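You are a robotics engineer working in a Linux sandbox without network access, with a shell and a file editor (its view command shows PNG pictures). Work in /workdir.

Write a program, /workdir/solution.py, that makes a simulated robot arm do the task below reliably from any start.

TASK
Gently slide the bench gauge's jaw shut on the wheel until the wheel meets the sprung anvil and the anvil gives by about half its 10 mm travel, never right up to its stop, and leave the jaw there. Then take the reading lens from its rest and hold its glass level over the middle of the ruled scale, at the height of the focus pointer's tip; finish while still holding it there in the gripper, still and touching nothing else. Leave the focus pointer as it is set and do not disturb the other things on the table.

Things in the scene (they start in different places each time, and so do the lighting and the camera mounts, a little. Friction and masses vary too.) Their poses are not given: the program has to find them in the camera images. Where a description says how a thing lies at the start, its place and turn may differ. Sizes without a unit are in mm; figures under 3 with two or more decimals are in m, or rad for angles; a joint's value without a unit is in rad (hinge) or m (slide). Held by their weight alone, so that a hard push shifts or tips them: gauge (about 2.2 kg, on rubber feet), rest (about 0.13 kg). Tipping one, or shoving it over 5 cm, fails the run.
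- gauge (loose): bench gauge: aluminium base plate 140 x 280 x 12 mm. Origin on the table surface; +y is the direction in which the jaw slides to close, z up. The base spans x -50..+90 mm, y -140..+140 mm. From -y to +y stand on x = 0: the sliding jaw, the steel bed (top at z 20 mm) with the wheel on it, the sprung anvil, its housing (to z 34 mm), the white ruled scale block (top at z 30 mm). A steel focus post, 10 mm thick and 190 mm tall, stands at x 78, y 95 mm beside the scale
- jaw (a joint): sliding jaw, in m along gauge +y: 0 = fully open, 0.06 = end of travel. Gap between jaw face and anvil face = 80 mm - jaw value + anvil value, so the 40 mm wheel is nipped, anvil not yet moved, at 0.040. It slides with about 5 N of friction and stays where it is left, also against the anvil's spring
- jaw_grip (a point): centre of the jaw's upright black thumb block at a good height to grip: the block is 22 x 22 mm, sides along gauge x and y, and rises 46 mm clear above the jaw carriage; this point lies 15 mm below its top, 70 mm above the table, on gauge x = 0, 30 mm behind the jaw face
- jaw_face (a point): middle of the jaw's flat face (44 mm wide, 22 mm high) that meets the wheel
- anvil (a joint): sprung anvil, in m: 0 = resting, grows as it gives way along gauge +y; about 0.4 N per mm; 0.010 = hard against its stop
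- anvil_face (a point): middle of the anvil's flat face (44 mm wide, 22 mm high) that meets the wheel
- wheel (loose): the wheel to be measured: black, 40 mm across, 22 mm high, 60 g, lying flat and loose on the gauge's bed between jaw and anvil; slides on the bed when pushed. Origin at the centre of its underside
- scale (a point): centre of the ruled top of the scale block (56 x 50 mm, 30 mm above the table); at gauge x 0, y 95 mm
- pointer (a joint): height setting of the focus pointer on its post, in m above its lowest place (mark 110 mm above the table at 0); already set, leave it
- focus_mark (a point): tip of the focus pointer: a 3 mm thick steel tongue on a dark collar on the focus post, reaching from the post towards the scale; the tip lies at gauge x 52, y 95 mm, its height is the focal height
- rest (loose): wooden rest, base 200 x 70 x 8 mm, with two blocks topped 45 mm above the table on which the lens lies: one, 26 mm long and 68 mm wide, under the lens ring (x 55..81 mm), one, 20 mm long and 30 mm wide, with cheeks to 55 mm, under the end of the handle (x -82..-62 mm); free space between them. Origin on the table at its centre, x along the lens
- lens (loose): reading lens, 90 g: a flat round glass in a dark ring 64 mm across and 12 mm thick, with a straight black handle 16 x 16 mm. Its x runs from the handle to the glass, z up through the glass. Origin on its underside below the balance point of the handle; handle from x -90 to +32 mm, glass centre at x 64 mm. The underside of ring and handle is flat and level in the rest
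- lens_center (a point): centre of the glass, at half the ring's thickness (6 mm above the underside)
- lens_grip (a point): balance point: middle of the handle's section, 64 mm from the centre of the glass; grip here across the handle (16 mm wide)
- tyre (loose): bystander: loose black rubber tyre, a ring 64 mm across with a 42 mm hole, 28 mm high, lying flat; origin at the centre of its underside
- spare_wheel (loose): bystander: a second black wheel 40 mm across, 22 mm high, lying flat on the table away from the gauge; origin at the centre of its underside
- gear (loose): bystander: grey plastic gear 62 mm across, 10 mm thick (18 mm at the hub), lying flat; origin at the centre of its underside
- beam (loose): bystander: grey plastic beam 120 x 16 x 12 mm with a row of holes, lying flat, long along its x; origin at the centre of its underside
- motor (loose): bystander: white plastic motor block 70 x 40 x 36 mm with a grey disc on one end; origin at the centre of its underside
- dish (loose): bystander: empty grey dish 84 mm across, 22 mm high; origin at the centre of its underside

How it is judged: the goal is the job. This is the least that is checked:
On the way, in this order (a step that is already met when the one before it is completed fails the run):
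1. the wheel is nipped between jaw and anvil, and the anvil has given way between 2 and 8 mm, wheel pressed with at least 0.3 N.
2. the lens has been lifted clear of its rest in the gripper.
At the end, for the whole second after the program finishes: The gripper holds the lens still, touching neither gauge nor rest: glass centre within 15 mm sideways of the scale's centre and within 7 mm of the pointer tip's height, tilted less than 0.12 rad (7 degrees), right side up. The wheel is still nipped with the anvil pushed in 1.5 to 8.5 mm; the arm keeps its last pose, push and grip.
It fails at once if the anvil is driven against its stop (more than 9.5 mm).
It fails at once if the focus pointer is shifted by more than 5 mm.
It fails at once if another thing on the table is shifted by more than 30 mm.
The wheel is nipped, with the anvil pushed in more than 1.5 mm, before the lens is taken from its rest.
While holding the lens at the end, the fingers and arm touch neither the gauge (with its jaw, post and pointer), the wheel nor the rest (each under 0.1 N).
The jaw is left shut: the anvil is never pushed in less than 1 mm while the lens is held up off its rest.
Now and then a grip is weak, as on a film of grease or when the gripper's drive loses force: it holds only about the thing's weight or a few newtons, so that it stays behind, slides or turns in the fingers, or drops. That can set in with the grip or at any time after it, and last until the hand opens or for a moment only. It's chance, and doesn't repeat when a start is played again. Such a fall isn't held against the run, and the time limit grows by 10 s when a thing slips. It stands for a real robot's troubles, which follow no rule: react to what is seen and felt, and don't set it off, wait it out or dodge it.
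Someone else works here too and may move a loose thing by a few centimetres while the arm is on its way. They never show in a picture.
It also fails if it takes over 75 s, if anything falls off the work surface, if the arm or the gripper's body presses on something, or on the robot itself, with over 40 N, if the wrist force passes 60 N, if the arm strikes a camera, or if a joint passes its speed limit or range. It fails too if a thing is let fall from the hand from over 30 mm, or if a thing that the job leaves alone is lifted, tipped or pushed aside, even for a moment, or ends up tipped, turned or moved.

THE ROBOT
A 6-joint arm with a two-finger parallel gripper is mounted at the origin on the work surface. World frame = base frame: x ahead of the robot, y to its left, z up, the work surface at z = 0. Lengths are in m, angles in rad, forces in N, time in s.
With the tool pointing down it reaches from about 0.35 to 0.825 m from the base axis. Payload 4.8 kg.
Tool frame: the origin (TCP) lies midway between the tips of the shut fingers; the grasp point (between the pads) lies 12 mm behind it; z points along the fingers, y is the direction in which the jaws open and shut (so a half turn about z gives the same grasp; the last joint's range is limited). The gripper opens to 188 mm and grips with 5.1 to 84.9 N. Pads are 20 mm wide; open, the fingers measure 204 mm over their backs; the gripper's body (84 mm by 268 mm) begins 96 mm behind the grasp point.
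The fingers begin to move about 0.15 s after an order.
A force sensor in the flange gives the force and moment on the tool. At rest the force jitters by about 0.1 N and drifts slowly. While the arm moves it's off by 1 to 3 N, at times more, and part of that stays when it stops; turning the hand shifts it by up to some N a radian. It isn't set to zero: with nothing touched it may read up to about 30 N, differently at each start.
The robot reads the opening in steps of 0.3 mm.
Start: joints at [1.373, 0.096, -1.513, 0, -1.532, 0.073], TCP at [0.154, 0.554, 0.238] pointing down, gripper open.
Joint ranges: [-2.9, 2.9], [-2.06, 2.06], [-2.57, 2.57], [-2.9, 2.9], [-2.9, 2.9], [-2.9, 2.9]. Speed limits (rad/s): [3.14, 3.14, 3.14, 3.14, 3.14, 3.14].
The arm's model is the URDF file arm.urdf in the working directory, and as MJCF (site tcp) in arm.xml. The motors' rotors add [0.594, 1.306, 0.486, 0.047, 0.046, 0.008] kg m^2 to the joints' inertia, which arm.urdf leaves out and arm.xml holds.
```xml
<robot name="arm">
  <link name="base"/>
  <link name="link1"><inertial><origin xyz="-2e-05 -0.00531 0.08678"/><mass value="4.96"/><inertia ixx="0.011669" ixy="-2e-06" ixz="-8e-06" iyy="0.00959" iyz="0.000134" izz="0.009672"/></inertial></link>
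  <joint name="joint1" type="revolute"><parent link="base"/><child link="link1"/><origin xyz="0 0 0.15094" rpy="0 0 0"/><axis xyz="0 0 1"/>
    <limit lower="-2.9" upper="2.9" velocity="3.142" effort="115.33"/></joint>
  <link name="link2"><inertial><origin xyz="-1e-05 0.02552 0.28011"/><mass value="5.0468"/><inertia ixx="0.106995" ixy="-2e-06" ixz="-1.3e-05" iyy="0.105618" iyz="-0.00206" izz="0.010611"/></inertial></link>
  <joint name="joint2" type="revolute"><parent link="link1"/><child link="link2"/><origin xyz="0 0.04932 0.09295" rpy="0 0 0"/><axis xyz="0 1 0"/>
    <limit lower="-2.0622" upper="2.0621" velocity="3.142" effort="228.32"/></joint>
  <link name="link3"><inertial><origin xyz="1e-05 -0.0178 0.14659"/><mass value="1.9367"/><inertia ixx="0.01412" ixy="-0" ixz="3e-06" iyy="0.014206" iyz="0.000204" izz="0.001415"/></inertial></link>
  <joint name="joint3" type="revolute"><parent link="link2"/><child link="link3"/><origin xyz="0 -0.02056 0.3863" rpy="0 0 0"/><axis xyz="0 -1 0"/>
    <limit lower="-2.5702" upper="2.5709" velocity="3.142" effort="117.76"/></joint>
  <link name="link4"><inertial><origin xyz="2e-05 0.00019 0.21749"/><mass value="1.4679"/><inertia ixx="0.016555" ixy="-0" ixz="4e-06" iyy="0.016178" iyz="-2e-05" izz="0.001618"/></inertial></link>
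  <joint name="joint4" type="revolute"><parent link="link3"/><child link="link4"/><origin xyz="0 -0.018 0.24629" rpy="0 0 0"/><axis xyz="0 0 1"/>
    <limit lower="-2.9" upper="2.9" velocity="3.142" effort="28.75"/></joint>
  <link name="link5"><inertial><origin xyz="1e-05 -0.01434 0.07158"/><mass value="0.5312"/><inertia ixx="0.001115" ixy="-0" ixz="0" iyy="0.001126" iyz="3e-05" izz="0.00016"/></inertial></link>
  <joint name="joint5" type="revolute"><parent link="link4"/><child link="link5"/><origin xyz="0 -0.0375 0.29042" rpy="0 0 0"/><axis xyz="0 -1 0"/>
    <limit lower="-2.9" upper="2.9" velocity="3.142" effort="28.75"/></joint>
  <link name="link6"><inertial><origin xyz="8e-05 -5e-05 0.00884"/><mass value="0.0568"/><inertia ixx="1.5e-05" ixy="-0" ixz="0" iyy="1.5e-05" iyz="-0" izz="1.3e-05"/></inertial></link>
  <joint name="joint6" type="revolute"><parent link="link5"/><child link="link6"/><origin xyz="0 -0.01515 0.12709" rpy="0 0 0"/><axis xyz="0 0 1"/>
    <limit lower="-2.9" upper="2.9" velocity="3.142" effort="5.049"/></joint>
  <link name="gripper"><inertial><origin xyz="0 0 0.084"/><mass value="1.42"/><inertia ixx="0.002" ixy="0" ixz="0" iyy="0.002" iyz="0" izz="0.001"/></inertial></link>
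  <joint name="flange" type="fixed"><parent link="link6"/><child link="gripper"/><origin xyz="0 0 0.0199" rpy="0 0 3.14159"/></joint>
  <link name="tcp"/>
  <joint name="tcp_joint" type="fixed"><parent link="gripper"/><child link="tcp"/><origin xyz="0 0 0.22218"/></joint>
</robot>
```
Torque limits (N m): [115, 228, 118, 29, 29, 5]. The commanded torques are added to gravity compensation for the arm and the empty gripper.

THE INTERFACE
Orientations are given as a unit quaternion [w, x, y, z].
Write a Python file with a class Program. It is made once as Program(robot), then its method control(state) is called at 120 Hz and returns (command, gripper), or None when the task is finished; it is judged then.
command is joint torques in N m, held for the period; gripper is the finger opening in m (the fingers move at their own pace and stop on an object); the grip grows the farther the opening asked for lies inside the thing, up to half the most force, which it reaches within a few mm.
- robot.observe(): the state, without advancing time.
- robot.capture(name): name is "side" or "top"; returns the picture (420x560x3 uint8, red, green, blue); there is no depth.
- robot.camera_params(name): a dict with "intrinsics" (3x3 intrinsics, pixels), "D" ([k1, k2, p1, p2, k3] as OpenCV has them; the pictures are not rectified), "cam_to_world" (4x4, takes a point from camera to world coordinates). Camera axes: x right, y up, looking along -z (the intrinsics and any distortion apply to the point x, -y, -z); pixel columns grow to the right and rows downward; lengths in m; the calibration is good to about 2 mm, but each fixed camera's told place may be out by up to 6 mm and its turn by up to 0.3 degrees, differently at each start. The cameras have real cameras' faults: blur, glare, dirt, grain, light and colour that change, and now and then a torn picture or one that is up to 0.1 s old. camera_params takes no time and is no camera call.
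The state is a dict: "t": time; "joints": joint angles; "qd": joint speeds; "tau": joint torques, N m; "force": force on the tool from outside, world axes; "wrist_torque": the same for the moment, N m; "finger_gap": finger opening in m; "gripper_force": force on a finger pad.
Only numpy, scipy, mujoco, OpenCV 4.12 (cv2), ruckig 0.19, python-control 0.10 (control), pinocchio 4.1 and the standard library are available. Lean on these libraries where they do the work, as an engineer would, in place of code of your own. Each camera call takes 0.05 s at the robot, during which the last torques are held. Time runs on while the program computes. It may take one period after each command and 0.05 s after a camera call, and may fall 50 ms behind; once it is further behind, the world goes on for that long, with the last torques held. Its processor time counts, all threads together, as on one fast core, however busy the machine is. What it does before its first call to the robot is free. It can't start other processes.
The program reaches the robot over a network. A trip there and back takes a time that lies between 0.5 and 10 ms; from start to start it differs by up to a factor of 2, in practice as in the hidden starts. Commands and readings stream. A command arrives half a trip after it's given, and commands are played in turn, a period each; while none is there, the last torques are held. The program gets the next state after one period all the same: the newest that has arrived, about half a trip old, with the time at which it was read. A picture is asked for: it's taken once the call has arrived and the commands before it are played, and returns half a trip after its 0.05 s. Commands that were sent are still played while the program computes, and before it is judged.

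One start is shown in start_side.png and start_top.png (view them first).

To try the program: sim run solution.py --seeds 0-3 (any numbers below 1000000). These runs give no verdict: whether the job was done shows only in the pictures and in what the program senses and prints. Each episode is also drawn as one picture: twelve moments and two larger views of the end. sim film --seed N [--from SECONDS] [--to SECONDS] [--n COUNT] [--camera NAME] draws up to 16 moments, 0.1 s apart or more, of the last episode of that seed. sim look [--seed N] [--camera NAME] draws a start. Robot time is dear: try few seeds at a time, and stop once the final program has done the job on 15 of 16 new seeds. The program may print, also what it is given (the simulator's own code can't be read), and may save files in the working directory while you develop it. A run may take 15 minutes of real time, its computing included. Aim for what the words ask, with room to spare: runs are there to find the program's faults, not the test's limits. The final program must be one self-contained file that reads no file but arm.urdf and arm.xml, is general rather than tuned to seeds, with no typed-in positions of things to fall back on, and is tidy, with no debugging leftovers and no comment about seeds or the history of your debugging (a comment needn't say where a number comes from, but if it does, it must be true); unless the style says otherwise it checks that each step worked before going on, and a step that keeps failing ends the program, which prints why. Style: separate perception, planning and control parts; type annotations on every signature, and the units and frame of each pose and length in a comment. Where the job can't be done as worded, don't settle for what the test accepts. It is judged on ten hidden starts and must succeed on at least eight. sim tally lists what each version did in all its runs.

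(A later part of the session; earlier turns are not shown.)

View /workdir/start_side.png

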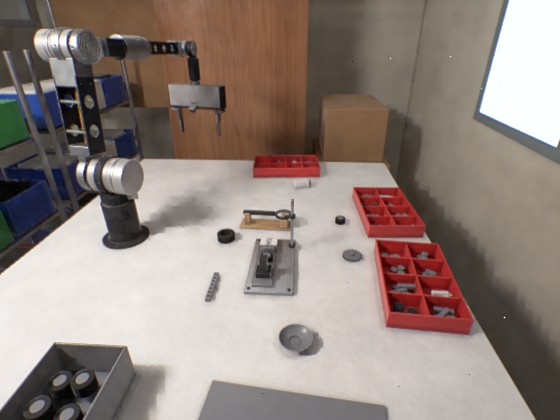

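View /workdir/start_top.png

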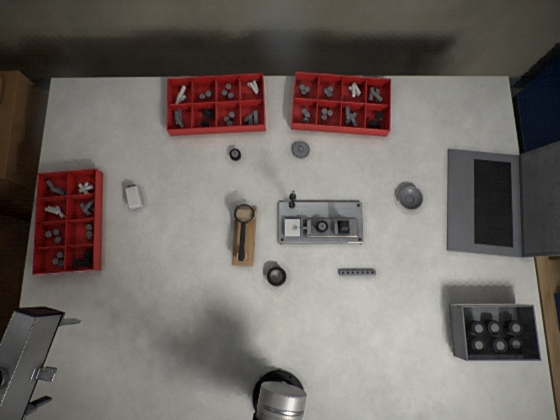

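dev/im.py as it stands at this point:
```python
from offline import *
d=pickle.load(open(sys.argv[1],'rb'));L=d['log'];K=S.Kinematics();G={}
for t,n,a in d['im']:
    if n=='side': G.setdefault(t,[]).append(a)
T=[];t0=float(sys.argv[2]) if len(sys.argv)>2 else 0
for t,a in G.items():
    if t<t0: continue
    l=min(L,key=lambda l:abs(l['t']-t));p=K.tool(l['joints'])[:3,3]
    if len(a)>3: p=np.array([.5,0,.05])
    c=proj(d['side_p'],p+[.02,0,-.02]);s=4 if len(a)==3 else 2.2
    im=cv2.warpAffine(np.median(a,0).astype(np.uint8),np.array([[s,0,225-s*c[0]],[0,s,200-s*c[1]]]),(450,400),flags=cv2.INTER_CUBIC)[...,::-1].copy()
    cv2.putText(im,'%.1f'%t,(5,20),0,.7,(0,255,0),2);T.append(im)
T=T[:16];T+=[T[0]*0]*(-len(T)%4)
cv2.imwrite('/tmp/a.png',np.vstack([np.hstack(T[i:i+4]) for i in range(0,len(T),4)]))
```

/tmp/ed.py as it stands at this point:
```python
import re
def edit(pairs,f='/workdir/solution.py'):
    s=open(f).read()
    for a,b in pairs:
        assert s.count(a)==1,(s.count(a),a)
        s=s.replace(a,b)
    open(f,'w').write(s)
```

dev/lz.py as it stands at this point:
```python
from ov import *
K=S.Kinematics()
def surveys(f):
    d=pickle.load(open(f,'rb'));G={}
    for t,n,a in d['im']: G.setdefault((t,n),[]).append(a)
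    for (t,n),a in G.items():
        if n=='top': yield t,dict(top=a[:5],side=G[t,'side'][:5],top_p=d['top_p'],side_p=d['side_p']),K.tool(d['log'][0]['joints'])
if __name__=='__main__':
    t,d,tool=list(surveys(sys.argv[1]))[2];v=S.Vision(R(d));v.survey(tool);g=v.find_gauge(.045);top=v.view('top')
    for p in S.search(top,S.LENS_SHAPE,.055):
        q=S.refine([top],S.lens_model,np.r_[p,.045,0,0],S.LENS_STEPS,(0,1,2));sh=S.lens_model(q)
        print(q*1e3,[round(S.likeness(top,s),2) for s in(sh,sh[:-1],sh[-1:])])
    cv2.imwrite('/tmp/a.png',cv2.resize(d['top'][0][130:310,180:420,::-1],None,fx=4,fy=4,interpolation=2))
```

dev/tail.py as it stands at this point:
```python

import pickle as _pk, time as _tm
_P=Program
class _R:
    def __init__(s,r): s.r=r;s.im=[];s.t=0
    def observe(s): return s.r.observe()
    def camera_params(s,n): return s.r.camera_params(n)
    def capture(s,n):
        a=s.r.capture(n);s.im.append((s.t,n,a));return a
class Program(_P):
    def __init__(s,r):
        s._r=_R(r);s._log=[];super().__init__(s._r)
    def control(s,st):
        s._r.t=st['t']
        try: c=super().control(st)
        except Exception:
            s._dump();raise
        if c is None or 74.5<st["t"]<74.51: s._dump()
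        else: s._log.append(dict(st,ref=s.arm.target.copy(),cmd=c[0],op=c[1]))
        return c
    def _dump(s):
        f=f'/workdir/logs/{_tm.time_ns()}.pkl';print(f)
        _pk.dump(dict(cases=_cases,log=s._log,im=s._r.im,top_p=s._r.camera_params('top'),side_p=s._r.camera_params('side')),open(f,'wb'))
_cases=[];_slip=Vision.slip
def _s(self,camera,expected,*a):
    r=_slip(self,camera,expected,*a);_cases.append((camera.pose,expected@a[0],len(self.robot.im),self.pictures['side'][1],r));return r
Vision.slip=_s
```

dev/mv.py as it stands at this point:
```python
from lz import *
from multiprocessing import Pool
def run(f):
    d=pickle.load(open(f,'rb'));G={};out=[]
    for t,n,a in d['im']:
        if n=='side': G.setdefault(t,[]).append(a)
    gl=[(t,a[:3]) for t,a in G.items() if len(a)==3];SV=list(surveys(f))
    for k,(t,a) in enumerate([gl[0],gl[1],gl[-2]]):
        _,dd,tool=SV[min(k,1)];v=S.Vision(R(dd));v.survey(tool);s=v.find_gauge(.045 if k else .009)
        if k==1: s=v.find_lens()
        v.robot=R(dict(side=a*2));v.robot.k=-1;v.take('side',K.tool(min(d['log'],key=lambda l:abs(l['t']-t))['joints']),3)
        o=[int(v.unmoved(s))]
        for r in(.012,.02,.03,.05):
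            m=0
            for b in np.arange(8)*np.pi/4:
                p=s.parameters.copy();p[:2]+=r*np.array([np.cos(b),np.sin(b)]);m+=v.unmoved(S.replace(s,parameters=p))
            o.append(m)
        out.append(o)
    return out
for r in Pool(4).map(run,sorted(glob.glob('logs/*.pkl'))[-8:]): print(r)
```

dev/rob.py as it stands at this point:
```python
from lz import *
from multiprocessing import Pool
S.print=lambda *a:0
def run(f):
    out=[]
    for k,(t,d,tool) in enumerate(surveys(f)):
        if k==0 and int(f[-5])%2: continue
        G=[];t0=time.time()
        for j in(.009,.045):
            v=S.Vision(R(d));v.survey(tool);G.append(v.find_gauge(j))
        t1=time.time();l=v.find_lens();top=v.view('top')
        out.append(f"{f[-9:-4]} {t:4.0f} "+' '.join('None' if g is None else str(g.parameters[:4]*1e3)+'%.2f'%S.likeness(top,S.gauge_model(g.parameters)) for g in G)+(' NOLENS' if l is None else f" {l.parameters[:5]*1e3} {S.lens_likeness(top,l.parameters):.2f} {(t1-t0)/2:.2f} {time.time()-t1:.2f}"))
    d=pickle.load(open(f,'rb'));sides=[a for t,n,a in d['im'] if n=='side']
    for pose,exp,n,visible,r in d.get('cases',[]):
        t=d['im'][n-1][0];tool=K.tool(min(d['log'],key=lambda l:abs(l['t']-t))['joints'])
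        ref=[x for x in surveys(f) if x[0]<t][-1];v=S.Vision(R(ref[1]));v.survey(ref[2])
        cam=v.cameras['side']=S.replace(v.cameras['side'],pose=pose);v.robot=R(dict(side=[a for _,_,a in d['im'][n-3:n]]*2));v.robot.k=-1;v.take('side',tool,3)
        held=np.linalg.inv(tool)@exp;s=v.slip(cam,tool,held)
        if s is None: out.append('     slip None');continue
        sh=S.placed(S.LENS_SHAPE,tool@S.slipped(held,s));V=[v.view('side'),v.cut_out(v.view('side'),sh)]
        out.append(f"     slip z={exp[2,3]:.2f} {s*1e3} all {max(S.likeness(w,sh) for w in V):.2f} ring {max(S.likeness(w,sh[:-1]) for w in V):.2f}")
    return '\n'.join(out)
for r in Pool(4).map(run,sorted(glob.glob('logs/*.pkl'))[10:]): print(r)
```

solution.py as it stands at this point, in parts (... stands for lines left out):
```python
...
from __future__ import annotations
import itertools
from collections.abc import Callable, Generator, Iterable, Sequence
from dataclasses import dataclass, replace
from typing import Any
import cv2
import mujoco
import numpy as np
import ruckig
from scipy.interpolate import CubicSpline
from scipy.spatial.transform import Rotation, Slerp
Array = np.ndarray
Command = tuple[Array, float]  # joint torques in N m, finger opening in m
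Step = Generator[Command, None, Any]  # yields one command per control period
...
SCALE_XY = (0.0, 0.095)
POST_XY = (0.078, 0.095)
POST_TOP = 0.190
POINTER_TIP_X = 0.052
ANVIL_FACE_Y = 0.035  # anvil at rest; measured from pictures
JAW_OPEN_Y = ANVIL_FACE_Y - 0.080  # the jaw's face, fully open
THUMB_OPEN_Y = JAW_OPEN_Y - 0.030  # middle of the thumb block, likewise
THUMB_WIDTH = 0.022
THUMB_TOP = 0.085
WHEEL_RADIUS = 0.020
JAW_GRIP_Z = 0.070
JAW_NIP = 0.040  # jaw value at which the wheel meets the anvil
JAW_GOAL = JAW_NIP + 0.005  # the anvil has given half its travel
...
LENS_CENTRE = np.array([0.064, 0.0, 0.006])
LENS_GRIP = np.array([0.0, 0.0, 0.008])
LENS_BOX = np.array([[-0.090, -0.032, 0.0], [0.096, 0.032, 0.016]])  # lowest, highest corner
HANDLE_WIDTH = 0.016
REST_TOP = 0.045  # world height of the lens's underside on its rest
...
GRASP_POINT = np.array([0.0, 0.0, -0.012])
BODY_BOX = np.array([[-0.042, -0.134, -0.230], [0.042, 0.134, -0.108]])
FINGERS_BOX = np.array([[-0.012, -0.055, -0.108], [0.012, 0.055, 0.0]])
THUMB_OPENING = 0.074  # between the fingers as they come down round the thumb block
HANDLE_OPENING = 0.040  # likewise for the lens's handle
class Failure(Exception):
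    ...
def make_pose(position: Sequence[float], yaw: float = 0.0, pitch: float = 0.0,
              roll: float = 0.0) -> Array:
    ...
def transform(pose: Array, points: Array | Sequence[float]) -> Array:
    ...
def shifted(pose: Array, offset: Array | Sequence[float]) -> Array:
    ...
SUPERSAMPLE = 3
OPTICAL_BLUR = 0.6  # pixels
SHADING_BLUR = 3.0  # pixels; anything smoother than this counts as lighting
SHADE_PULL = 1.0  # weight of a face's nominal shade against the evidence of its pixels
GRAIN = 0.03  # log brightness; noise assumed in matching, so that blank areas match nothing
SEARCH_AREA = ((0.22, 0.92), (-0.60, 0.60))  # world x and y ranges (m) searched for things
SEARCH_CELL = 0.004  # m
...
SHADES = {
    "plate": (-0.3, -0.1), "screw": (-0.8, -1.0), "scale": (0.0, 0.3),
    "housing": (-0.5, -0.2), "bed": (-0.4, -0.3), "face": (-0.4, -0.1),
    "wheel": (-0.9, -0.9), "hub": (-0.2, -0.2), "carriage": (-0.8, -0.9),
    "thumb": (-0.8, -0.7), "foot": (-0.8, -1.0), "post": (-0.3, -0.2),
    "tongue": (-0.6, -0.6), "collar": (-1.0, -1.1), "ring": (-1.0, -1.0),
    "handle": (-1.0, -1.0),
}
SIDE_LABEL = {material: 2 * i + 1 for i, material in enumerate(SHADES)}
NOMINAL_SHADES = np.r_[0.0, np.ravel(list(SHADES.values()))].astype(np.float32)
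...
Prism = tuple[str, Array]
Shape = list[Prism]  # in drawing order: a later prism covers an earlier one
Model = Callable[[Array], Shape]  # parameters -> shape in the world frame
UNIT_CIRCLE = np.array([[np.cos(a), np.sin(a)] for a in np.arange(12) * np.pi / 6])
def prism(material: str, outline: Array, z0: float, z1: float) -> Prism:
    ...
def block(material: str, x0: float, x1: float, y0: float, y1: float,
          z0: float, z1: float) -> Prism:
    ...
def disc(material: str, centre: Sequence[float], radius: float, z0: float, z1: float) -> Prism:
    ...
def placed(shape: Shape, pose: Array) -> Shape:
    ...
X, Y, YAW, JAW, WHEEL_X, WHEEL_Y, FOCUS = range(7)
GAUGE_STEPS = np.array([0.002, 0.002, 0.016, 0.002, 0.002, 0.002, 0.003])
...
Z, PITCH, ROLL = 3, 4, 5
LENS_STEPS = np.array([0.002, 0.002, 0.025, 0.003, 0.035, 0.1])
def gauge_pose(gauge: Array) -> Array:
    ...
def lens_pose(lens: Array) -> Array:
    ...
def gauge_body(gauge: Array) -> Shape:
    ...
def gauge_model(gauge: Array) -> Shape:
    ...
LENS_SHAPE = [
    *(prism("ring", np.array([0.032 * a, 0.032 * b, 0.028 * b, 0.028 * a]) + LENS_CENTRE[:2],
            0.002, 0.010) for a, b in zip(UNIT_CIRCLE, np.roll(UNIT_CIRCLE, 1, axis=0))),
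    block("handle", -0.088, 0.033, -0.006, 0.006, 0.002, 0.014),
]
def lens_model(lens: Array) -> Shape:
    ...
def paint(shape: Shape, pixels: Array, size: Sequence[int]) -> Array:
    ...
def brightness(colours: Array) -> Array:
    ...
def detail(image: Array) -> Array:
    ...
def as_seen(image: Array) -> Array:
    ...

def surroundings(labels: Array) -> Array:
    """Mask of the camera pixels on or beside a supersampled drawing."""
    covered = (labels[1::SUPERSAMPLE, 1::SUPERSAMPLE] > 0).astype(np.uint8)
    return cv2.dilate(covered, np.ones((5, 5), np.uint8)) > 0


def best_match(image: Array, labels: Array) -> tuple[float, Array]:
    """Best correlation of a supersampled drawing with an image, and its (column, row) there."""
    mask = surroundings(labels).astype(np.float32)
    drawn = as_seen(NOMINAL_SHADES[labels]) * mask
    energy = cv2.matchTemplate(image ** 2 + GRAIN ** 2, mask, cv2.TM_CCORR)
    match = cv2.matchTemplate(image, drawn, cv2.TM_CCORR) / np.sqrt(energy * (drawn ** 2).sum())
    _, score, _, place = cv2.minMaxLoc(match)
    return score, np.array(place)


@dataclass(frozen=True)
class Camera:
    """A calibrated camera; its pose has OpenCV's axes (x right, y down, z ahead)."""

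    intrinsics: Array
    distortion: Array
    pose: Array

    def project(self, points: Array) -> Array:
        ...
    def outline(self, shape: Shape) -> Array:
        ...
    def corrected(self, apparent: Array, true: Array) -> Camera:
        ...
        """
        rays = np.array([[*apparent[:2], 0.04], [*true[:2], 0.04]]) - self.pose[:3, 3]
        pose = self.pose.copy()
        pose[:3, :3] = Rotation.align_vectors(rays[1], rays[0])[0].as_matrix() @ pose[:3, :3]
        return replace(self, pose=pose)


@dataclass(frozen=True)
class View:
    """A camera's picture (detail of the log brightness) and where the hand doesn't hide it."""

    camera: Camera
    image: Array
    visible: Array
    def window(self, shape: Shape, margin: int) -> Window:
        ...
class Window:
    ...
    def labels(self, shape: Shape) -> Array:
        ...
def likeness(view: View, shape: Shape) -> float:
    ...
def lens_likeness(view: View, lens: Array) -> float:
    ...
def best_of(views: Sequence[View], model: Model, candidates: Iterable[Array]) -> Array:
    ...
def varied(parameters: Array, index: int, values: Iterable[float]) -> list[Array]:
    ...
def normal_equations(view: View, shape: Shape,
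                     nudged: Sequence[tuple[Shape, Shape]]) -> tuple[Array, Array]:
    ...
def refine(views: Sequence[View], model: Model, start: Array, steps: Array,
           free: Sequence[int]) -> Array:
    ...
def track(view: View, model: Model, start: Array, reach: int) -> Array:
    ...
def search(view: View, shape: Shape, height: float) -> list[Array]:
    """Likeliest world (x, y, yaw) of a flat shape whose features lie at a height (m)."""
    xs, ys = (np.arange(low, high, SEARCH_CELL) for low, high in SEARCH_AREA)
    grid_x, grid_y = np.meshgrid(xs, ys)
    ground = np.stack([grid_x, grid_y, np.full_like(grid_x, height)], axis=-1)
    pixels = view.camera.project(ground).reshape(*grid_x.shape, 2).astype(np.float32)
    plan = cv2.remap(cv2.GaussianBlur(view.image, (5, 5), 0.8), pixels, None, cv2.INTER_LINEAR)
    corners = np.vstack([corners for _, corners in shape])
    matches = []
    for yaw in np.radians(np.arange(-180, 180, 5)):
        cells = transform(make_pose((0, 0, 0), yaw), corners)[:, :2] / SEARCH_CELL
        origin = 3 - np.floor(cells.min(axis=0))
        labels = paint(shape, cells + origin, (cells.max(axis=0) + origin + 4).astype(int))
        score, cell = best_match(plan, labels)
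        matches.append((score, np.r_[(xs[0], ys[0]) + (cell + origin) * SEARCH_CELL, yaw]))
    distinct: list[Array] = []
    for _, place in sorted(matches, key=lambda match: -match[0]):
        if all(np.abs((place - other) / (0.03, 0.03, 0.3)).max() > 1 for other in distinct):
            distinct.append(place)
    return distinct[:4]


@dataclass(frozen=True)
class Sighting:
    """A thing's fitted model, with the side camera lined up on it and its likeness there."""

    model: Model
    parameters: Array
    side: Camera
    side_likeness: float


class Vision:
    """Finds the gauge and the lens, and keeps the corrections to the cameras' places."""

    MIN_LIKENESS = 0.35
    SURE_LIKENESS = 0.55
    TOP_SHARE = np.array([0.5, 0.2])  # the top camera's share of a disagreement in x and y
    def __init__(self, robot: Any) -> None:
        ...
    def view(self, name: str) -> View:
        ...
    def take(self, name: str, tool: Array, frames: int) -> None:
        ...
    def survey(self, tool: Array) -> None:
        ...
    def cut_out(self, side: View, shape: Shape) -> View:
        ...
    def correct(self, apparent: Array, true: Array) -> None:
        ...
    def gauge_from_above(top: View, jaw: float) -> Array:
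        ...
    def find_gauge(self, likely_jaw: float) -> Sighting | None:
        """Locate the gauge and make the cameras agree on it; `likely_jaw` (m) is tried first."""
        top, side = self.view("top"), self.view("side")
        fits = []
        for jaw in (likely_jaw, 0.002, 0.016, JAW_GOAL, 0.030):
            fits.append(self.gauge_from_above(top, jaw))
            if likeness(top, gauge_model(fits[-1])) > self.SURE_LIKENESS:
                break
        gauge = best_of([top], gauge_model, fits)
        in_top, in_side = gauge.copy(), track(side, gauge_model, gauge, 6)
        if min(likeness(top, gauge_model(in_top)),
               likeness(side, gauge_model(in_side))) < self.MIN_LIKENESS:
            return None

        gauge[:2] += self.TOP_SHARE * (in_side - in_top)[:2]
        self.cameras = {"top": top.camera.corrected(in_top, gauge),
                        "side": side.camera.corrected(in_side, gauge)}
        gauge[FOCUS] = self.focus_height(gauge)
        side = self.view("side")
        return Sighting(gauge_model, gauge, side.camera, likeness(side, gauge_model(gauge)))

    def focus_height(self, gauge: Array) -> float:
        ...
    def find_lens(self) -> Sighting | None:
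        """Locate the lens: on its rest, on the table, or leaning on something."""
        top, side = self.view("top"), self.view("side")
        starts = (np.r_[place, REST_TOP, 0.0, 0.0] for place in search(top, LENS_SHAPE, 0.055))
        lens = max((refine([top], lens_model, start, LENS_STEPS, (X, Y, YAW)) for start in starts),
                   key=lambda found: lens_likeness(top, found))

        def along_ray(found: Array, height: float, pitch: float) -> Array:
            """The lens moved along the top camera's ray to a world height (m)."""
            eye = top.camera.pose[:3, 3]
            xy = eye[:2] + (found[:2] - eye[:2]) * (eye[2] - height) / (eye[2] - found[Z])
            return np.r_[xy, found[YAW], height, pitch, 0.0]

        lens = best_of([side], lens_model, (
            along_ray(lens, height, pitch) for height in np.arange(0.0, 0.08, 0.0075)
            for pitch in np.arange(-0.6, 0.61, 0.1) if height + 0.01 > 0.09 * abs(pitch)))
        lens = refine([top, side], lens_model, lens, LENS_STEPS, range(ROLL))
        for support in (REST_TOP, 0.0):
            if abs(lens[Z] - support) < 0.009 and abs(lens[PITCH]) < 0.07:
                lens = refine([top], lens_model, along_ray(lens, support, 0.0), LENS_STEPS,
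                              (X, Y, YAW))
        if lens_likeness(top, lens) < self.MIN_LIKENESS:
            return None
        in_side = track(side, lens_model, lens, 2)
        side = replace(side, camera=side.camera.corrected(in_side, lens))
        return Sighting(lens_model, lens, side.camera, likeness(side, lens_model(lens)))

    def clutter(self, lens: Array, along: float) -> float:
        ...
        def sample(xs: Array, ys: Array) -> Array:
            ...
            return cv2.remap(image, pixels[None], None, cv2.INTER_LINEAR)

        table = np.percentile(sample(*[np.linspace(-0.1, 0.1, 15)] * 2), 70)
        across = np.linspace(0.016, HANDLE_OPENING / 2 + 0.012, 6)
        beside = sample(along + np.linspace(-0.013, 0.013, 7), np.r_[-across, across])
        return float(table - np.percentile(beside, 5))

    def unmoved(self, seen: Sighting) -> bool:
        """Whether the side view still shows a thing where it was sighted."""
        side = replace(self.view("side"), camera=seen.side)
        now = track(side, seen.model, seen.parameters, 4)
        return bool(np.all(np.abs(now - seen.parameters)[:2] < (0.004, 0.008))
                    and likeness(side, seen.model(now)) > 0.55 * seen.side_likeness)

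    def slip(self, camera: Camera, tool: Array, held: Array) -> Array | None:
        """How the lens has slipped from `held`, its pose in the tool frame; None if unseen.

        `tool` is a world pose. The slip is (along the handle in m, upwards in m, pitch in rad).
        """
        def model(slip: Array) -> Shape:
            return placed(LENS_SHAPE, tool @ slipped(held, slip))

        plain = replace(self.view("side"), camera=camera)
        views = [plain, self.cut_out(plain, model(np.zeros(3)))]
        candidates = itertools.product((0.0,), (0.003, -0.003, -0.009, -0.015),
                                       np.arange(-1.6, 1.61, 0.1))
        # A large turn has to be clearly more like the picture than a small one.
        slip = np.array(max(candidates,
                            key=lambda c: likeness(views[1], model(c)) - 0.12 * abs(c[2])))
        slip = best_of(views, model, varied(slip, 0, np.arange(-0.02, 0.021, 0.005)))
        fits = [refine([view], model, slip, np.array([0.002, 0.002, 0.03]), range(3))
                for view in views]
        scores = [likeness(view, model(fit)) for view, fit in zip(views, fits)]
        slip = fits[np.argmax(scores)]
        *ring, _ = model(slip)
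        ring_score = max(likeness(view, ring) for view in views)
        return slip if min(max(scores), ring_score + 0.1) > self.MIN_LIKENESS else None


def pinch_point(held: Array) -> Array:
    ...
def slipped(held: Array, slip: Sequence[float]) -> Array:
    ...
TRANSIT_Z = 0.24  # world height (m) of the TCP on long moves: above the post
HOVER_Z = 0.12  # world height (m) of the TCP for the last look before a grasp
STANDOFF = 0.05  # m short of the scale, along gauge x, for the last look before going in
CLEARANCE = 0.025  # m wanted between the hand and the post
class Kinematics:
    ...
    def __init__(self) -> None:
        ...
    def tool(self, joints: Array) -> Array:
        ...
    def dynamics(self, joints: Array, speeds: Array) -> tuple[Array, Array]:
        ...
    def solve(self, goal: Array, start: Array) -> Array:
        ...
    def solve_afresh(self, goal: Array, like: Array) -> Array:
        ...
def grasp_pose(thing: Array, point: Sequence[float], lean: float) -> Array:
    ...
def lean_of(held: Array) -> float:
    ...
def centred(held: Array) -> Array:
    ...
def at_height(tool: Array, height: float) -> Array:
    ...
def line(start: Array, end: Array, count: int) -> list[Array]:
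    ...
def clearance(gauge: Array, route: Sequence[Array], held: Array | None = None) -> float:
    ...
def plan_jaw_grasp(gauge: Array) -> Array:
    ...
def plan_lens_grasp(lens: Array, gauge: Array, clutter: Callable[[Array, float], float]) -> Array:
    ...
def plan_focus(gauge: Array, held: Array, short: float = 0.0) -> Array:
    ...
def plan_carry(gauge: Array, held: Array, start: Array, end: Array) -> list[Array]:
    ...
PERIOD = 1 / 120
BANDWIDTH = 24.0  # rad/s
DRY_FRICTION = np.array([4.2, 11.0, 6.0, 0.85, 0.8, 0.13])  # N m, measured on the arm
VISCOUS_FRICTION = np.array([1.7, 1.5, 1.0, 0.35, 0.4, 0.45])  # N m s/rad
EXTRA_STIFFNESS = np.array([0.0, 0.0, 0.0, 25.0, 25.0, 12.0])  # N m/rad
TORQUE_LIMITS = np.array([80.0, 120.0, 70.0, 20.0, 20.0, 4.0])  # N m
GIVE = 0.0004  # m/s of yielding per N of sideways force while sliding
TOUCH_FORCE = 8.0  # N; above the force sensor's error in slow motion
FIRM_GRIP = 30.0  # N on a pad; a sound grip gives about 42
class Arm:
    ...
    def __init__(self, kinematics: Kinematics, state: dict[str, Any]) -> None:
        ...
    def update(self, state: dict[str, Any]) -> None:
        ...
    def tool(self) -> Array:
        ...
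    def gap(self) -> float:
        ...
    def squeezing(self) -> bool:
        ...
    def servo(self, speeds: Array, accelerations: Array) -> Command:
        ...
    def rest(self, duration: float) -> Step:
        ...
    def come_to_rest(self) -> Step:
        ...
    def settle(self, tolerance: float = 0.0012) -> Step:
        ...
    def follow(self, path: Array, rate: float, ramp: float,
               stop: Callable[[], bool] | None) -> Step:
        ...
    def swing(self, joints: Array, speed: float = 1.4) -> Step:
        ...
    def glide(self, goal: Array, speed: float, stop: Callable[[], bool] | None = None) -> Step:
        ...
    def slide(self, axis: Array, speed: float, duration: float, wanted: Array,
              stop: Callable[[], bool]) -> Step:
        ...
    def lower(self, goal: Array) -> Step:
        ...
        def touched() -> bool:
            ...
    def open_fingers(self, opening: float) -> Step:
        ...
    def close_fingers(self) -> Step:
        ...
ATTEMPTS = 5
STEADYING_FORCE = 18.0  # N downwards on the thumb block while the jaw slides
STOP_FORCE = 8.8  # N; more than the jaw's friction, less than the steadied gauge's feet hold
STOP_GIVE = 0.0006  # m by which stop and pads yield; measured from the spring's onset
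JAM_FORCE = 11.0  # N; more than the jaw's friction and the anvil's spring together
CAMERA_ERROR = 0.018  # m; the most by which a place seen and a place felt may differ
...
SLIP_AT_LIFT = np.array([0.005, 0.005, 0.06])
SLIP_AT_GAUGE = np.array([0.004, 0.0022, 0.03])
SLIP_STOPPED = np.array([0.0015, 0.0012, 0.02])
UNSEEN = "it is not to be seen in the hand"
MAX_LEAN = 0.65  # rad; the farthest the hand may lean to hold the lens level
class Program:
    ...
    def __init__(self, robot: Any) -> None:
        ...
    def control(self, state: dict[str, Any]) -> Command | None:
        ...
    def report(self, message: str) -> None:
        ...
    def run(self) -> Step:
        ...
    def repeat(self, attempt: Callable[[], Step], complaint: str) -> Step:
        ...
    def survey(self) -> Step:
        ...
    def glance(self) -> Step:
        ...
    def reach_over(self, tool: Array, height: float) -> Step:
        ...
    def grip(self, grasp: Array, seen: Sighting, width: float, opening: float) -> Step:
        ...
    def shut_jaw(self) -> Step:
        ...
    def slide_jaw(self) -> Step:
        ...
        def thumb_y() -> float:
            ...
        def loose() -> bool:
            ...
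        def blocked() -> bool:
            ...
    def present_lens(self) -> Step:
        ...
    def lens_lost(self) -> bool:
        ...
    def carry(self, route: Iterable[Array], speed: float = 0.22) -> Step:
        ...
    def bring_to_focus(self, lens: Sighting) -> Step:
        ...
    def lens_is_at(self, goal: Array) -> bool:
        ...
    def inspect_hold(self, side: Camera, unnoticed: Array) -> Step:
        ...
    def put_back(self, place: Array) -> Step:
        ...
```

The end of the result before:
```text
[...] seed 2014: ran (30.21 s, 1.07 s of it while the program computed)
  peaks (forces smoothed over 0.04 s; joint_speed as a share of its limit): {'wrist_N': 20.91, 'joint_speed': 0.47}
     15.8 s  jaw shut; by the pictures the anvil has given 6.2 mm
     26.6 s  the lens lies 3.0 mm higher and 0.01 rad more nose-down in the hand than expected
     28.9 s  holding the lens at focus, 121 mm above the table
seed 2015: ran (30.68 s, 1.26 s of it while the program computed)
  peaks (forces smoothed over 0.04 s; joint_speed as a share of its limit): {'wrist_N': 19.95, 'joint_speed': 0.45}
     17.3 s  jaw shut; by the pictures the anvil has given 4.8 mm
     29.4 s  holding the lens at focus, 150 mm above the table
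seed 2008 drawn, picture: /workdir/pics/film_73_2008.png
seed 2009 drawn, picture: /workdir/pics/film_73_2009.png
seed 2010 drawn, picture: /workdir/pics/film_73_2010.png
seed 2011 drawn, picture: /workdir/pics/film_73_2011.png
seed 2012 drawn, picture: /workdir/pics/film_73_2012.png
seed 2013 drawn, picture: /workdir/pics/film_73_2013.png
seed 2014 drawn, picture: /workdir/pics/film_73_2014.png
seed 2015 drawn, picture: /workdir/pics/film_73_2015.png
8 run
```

```bash
cd /workdir; sed -i 's/74.5<st\["t"\]<74.51/st["t"]>LIMIT/; s/^_P=Program/_P=Program;LIMIT=74.5/; s/: s._dump()$/: s._dump();return None/' dev/tail.py; sed -i 's/s._dump();return None;raise/s._dump();raise/' dev/tail.py; (cat solution.py dev/tail.py; echo LIMIT=12.5) > dev/logged.py; sim run dev/logged.py --seeds 2003 | tee /tmp/o1; (cat solution.py dev/tail.py; echo LIMIT=30) > dev/logged.py; sim run dev/logged.py --seeds 2005 | tee /tmp/o2; python dev/im.py $(grep -o '/workdir/logs.*' /tmp/o1); cp /tmp/a.png /tmp/b.png; python dev/im.py $(grep -o '/workdir/logs.*' /tmp/o2)
```

View /tmp/b.png

View /tmp/a.png

```text
seed 2003: ran (13.81 s, 1.16 s of it while the program computed)
  peaks (forces smoothed over 0.04 s; joint_speed as a share of its limit): {'wrist_N': 8.13, 'joint_speed': 0.45}
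  printed:
      4.3 s  thumb block: it has been moved
     12.0 s  thumb block: it has been moved
    /workdir/logs/1799218136532077816.pkl
seed 2003 drawn, picture: /workdir/pics/film_74_2003.png
1 run
seed 2005: ran (31.37 s, 1.06 s of it while the program computed)
  peaks (forces smoothed over 0.04 s; joint_speed as a share of its limit): {'wrist_N': 21.46, 'joint_speed': 0.45}
  printed:
     15.1 s  jaw shut; by the pictures the anvil has given 5.5 mm
    /workdir/logs/1799218183166612488.pkl
seed 2005 drawn, picture: /workdir/pics/film_75_2005.png
1 run
```

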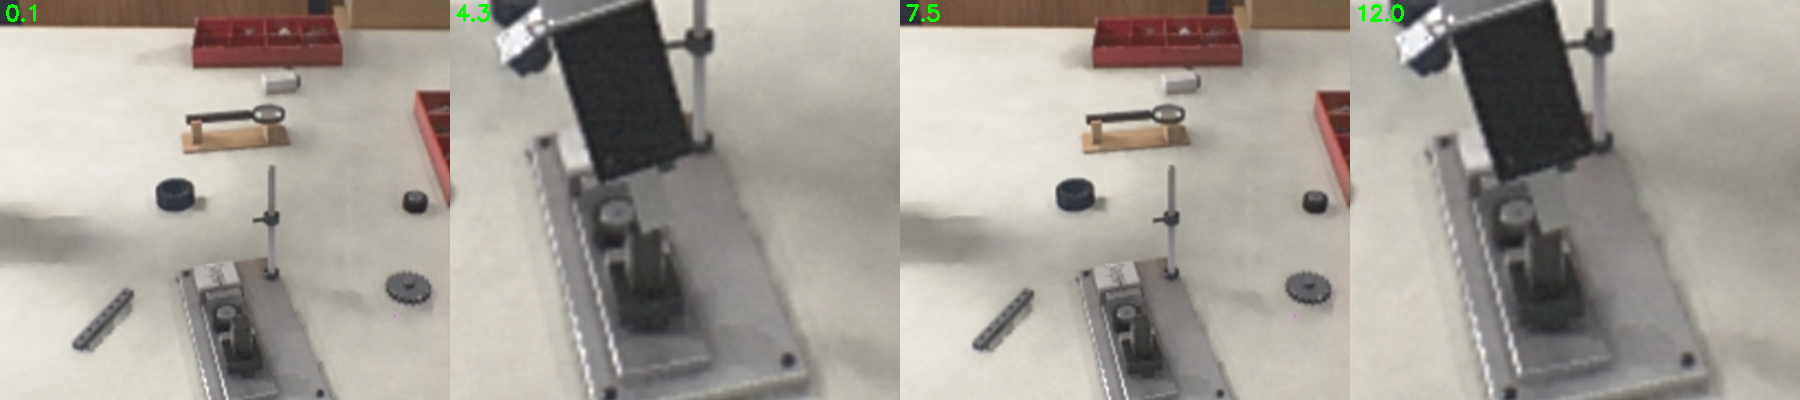

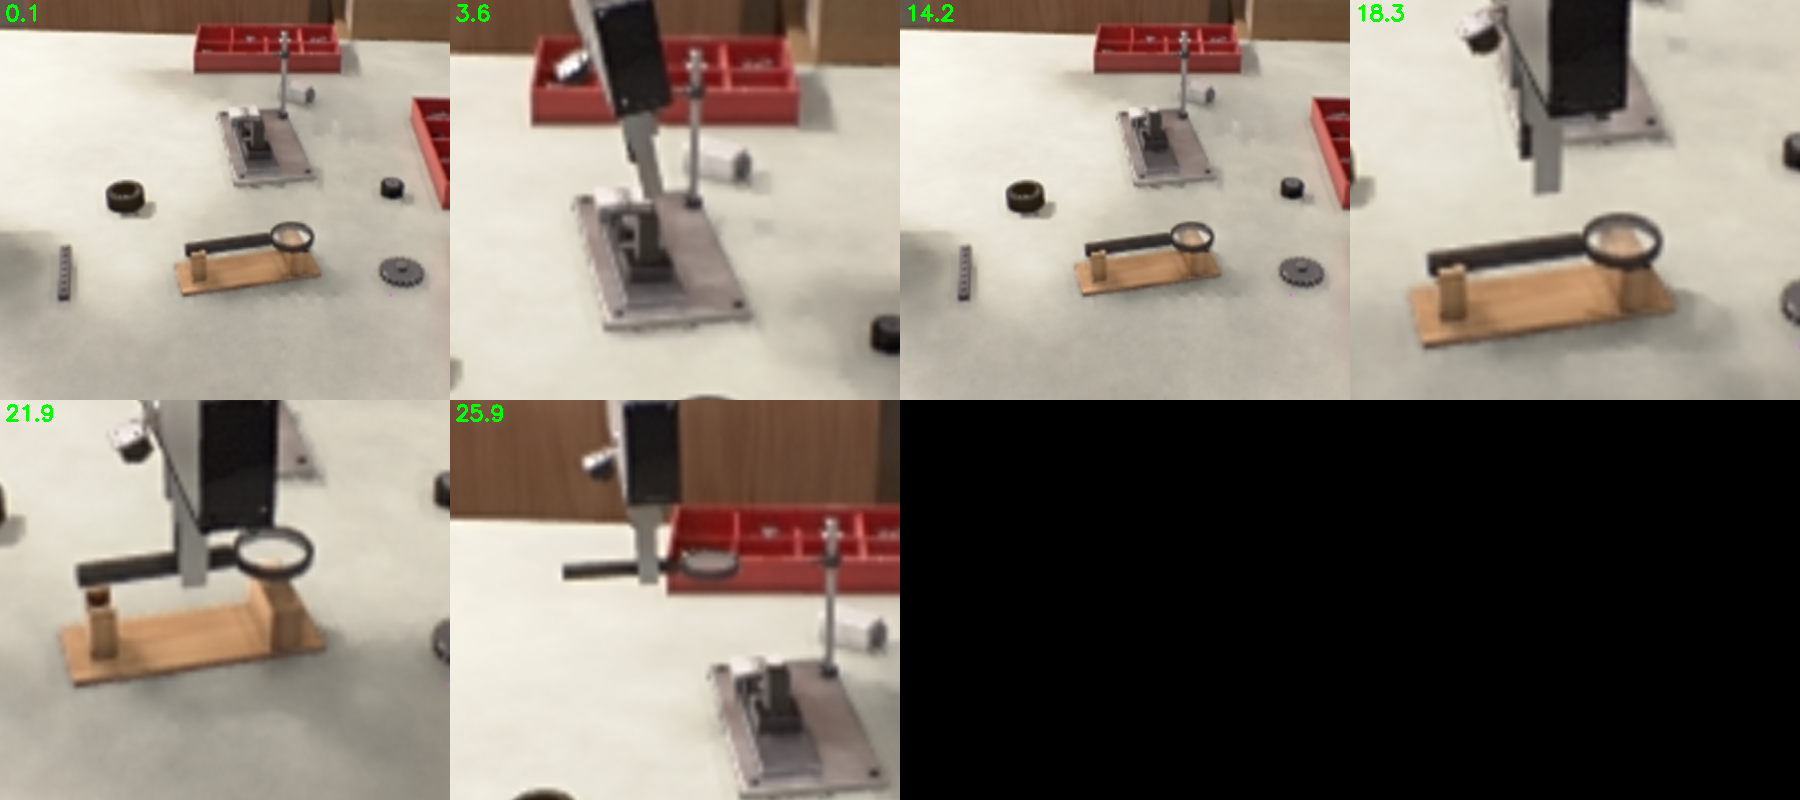

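```bash
cd /workdir; cp solution.py dev/v1.py; cat > /tmp/e10.py <<'E'
from ed import edit
s=open('/workdir/solution.py').read()
i=s.index('    def unmoved(');j=s.index('    def slip(')
s=s[:i]+'''    def unmoved(self, seen: Sighting) -> bool:
        """Whether what the side view shows of a thing still matches the backdrop in place."""
        reach = 5  # pixels
        now = replace(self.view("side"), camera=seen.side)
        before = replace(now, image=detail(brightness(self.backdrop)))
        shape = seen.model(seen.parameters)
        patch = before.window(shape, 4)
        clear = cv2.erode(patch.visible.astype(np.uint8), np.ones((5, 5), np.uint8)) > 0
        match = correlate(now.window(shape, 4 + reach).image, patch.image,
                          surroundings(patch.labels(shape)) & clear)
        return bool(match[reach, reach] >= max(match.max() - 0.02, self.MIN_LIKENESS))

'''+s[j:]
i=s.index('def best_match(');j=s.index('@dataclass(frozen=True)\nclass Camera')
s=s[:i]+'''def correlate(image: Array, patch: Array, mask: Array) -> Array:
    """Correlation of a patch's masked pixels with the image, for every place of the patch."""
    weights = mask.astype(np.float32)
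    energy = cv2.matchTemplate(image ** 2 + GRAIN ** 2, weights, cv2.TM_CCORR)
    product = cv2.matchTemplate(image, patch * weights, cv2.TM_CCORR)
    return product / np.sqrt(energy * (patch[mask] ** 2).sum() + 1e-9)


def best_match(image: Array, labels: Array) -> tuple[float, Array]:
    """Best correlation of a supersampled drawing with an image, and its (column, row) there."""
    match = correlate(image, as_seen(NOMINAL_SHADES[labels]), surroundings(labels))
    _, score, _, place = cv2.minMaxLoc(match)
    return score, np.array(place)


'''+s[j:]
open('/workdir/solution.py','w').write(s)
edit([
("with the side camera lined up on it and its likeness there.","and the side camera lined up on it."),
("    side_likeness: float\n",""),
('''        side = self.view("side")
        return Sighting(gauge_model, gauge, side.camera, likeness(side, gauge_model(gauge)))''','''        return Sighting(gauge_model, gauge, self.cameras["side"])'''),
('''        side = replace(side, camera=side.camera.corrected(in_side, lens))
        return Sighting(lens_model, lens, side.camera, likeness(side, lens_model(lens)))''','''        return Sighting(lens_model, lens, side.camera.corrected(in_side, lens))'''),
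('''        slip = fits[np.argmax(scores)]
        *ring, _ = model(slip)
        ring_score = max(likeness(view, ring) for view in views)
        return slip if min(max(scores), ring_score + 0.1) > self.MIN_LIKENESS else None''','''        return fits[np.argmax(scores)] if max(scores) > self.MIN_HELD_LIKENESS else None'''),
("    SURE_LIKENESS","    MIN_HELD_LIKENESS = 0.28  # the held lens is partly hidden, and may have a tray behind it\n    SURE_LIKENESS"),
])
E
PYTHONPATH=/tmp python /tmp/e10.py
cat > dev/mv.py <<'E'
from lz import *
from multiprocessing import Pool
_c=S.correlate;last=[None]
def c(*a): last[0]=_c(*a);return last[0]
S.correlate=c
def run(f):
    d=pickle.load(open(f,'rb'));G={};out=[]
    for t,n,a in d['im']:
        if n=='side': G.setdefault(t,[]).append(a)
    SV=list(surveys(f));cache={}
    for t,a in G.items():
        if len(a)!=3: continue
        k=max(i for i,x in enumerate(SV) if x[0]<t);l=min(d['log'],key=lambda l:abs(l['t']-t));tool=K.tool(l['joints'])
        if k not in cache:
            v=S.Vision(R(SV[k][1]));v.survey(SV[k][2]);cache[k]=v,v.find_gauge(.045 if k else .009),v.find_lens(),v.backdrop
        v,g,le,bd=cache[k];v.backdrop=bd
        if l['finger_gap']<.02 and tool[2,3]<.085: continue
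        s=le if .03<l['finger_gap']<.05 else g
        v.robot=R(dict(side=a*2));v.robot.k=-1;v.take('side',tool,3);ok=v.unmoved(s);m=last[0].copy();m0=m[5,5];m[5,5]=0
        miss=[]
        for r in(.01,.02,.04):
            n=0
            for b in np.arange(8)*np.pi/4:
                P=np.array([[*s.parameters[:2],.03]]);dp=(s.side.project(P+[r*np.cos(b),r*np.sin(b),0])-s.side.project(P))[0]
                v.backdrop=cv2.warpAffine(bd,np.c_[np.eye(2),dp],(560,420),borderMode=cv2.BORDER_REPLICATE)
                p=s.parameters.copy();p[:2]+=r*np.array([np.cos(b),np.sin(b)]);n+=v.unmoved(S.replace(s,parameters=p))
            miss.append(n)
        out.append(f"{'L' if s is le else 'G'}{int(ok)} {m0:.2f}/{m.max():.2f} {''.join(map(str,miss))}")
    return f[-9:-4]+' '+' | '.join(out[:5])
for r in Pool(4).map(run,sorted(glob.glob('logs/*.pkl'))[10:]): print(r)
E
python dev/mv.py; sed -i 's/\[10:\]/[-8:]/; s/for j in(.009,.045)/for j in(.045 if k else .009,)/' dev/rob.py; python dev/rob.py | tail -32
```

```text
77836 G1 0.95/0.78 000 | L1 0.99/0.90 000 | G1 0.92/0.76 000 | G1 0.92/0.76 000
26999 G1 0.96/0.74 000 | L1 0.99/0.90 000 | G1 0.96/0.73 000 | G1 0.96/0.74 000
82371 G1 0.96/0.74 000 | L1 0.99/0.89 000 | G1 0.96/0.73 000 | G1 0.96/0.73 000 | G1 0.96/0.73 000
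46024 G1 0.93/0.72 000 | L1 0.98/0.84 000 | G1 0.93/0.74 000 | G1 0.93/0.74 000 | G1 0.93/0.75 000
78774 G1 0.94/0.75 000 | L1 0.98/0.87 000 | G1 0.90/0.72 000 | G1 0.90/0.72 000
02456 G1 0.93/0.72 000 | L1 0.97/0.84 000 | G1 0.92/0.72 000 | G1 0.94/0.73 000 | G1 0.93/0.73 000
71755 G1 0.94/0.76 000 | L1 0.99/0.90 000 | G1 0.89/0.71 000 | G1 0.89/0.71 000
27394 G1 0.94/0.78 000 | L1 0.99/0.92 000 | G1 0.94/0.77 000 | G1 0.93/0.76 000
49101 G1 0.96/0.74 000 | L1 0.99/0.86 000 | L1 0.99/0.86 000 | G1 0.95/0.71 000 | G1 0.96/0.72 000
90652 G1 0.96/0.73 000 | L1 0.99/0.88 000 | G1 0.91/0.71 000 | G1 0.90/0.70 000
24858 G1 0.96/0.74 000 | L1 0.99/0.90 000 | G1 0.96/0.73 000 | L1 0.98/0.90 000 | G1 0.90/0.69 000
14562 G1 0.96/0.74 000 | L1 0.99/0.89 000 | L1 0.99/0.93 000 | G1 0.91/0.68 000 | G1 0.91/0.68 000
55922 G1 0.95/0.78 000 | L1 0.99/0.90 000 | G1 0.92/0.76 000 | L1 0.96/0.87 000 | G1 0.91/0.74 000
72651 G1 0.96/0.73 000 | L1 0.99/0.88 000 | G1 0.91/0.71 000 | G1 0.83/0.66 000 | L1 0.99/0.90 000
53494 G1 0.96/0.76 000 | L1 0.99/0.89 000 | G1 0.95/0.75 000 | G1 0.95/0.76 000
26327 G1 0.97/0.75 000 | L1 0.98/0.85 000 | G1 0.90/0.71 000 | G1 0.92/0.73 000
33044 G1 0.96/0.75 000 | L1 0.99/0.89 000 | G1 0.96/0.73 000 | G1 0.96/0.73 000
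37933 G1 0.94/0.75 000 | L1 0.99/0.92 000 | G1 0.93/0.74 000 | G1 0.93/0.75 000
95819 G1 0.95/0.79 000 | L1 0.99/0.87 000 | G1 0.83/0.66 000 | G1 0.86/0.69 000
95558 G1 0.97/0.74 000 | L1 0.99/0.87 000 | G1 0.95/0.72 000 | G1 0.97/0.73 000
60933 G1 0.91/0.74 000 | L1 0.99/0.88 000 | G1 0.92/0.73 000 | G1 0.92/0.72 000
62873 G1 0.95/0.73 000 | L1 0.99/0.91 000 | G1 0.95/0.77 000 | G1 0.94/0.76 000 | G1 0.95/0.77 000
89159 G1 0.96/0.78 000 | L1 0.99/0.90 000 | G1 0.94/0.76 000 | G1 0.95/0.76 000 | G1 0.95/0.77 000
69265 G1 0.97/0.78 000 | L1 0.99/0.90 000 | G1 0.96/0.77 000 | L1 0.99/0.90 000 | G1 0.96/0.77 000
53847 G1 0.96/0.73 000 | G1 0.96/0.74 000 | L1 0.99/0.90 000 | G1 0.95/0.73 000 | G1 0.95/0.73 000
25530 G1 0.96/0.79 000 | L1 0.99/0.90 000 | L1 0.99/0.88 000 | G1 0.89/0.73 000 | G1 0.89/0.73 000
51759 G1 0.96/0.73 000 | L1 0.99/0.88 000 | G1 0.90/0.70 000
77816 G1 0.94/0.75 000 | G1 0.94/0.75 000
12488 G1 0.94/0.75 000 | L1 0.98/0.89 000 | G1 0.94/0.72 000
     slip z=0.07 [ 0.2  1.8 -3.2] all 0.72 ring 0.79
     slip z=0.12 [ 1.5  1.4 -4.1] all 0.85 ring 0.86
     slip z=0.12 [ 1.4  1.6 -4. ] all 0.86 ring 0.82
53847   15 [ 518.6  233.8 -286.2   45.4]0.77 [ 523.9 -215.8 -107.4   45.     0. ] 0.79 0.45 0.34
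53847   16 [ 518.6  233.9 -286.7   45.3]0.77 [ 524.  -215.9 -107.6   45.     0. ] 0.79 0.43 0.34
53847   34 [ 518.5  233.8 -286.2   45.6]0.77 [ 523.8 -215.9 -107.6   45.     0. ] 0.80 0.39 0.34
     slip z=0.07 [0.1 0.1 0.9] all 0.71 ring 0.86
     slip z=0.11 [-0.8  2.4 -5.6] all 0.72 ring 0.77
     slip z=0.11 [-0.  -0.   0.5] all 0.72 ring 0.77
     slip z=0.11 [-0.5 -0.2  0.9] all 0.71 ring 0.82
25530    0 [ 542.9 -287.6   51.1    0. ]0.56 [ 500.2  267.8 -313.8   45.     0. ] 0.80 0.45 0.31
25530   15 [ 543.  -288.    52.8   44.4]0.55 [ 500.3  267.8 -314.1   45.     0. ] 0.80 1.86 0.26
25530   29 [ 543.  -288.    52.9   44.4]0.54 [ 438.2 -108.8  -61.2    0.     0. ] 0.85 1.88 0.35
     slip z=0.07 [1.8 1.7 9.8] all 0.76 ring 0.85
     slip z=0.02 [ 0.2  0.9 14.9] all 0.71 ring 0.84
     slip z=0.12 [ -1.8  -0.7 142.1] all 0.65 ring 0.57
     slip z=0.12 [ 0.  -0.1 -0.1] all 0.65 ring 0.57
     slip z=0.12 [  0.3  -1.3 -10.2] all 0.81 ring 0.89
51759   15 [ 522.4 -153.7 -156.6   44.1]0.65 [547.9 171.8 -42.6  45.    0. ] 0.86 0.38 0.25
51759   31 [ 522.4 -153.7 -156.6   44.1]0.64 NOLENS
51759   32 [ 522.4 -153.7 -156.5   44.1]0.64 NOLENS
51759   33 [ 522.4 -153.7 -156.5   44.1]0.64 NOLENS
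51759   35 [ 522.4 -153.7 -156.6   44.1]0.64 NOLENS
51759   36 [ 522.4 -153.7 -156.5   44.1]0.64 NOLENS
     slip z=0.07 [0.5 0.5 2. ] all 0.82 ring 0.78
     slip z=0.12 [-0.1 -0.1 -4.6] all 0.80 ring 0.84
77816    0 [ 553.5 -269.5  300.8   10.5]0.61 [512.4 254.9 210.9  45.    0. ] 0.84 0.46 0.28
77816    8 [ 553.5 -269.5  300.9   10.5]0.61 [512.3 254.9 210.6  45.    0. ] 0.84 0.76 0.27
12488    0 [547.8 238.6 242.8   6.6]0.70 [ 573.2 -142.6  319.8   45.     0. ] 0.84 0.35 0.24
12488   14 [548.2 238.6 242.8  45.2]0.75 [ 573.5 -142.7  319.8   45.     0. ] 0.84 0.48 0.31
     slip z=0.07 [-0.6  1.   8.4] all 0.69 ring 0.64
     slip z=0.14 [-1.2  2.6 -3.6] all 0.58 ring 0.16
```

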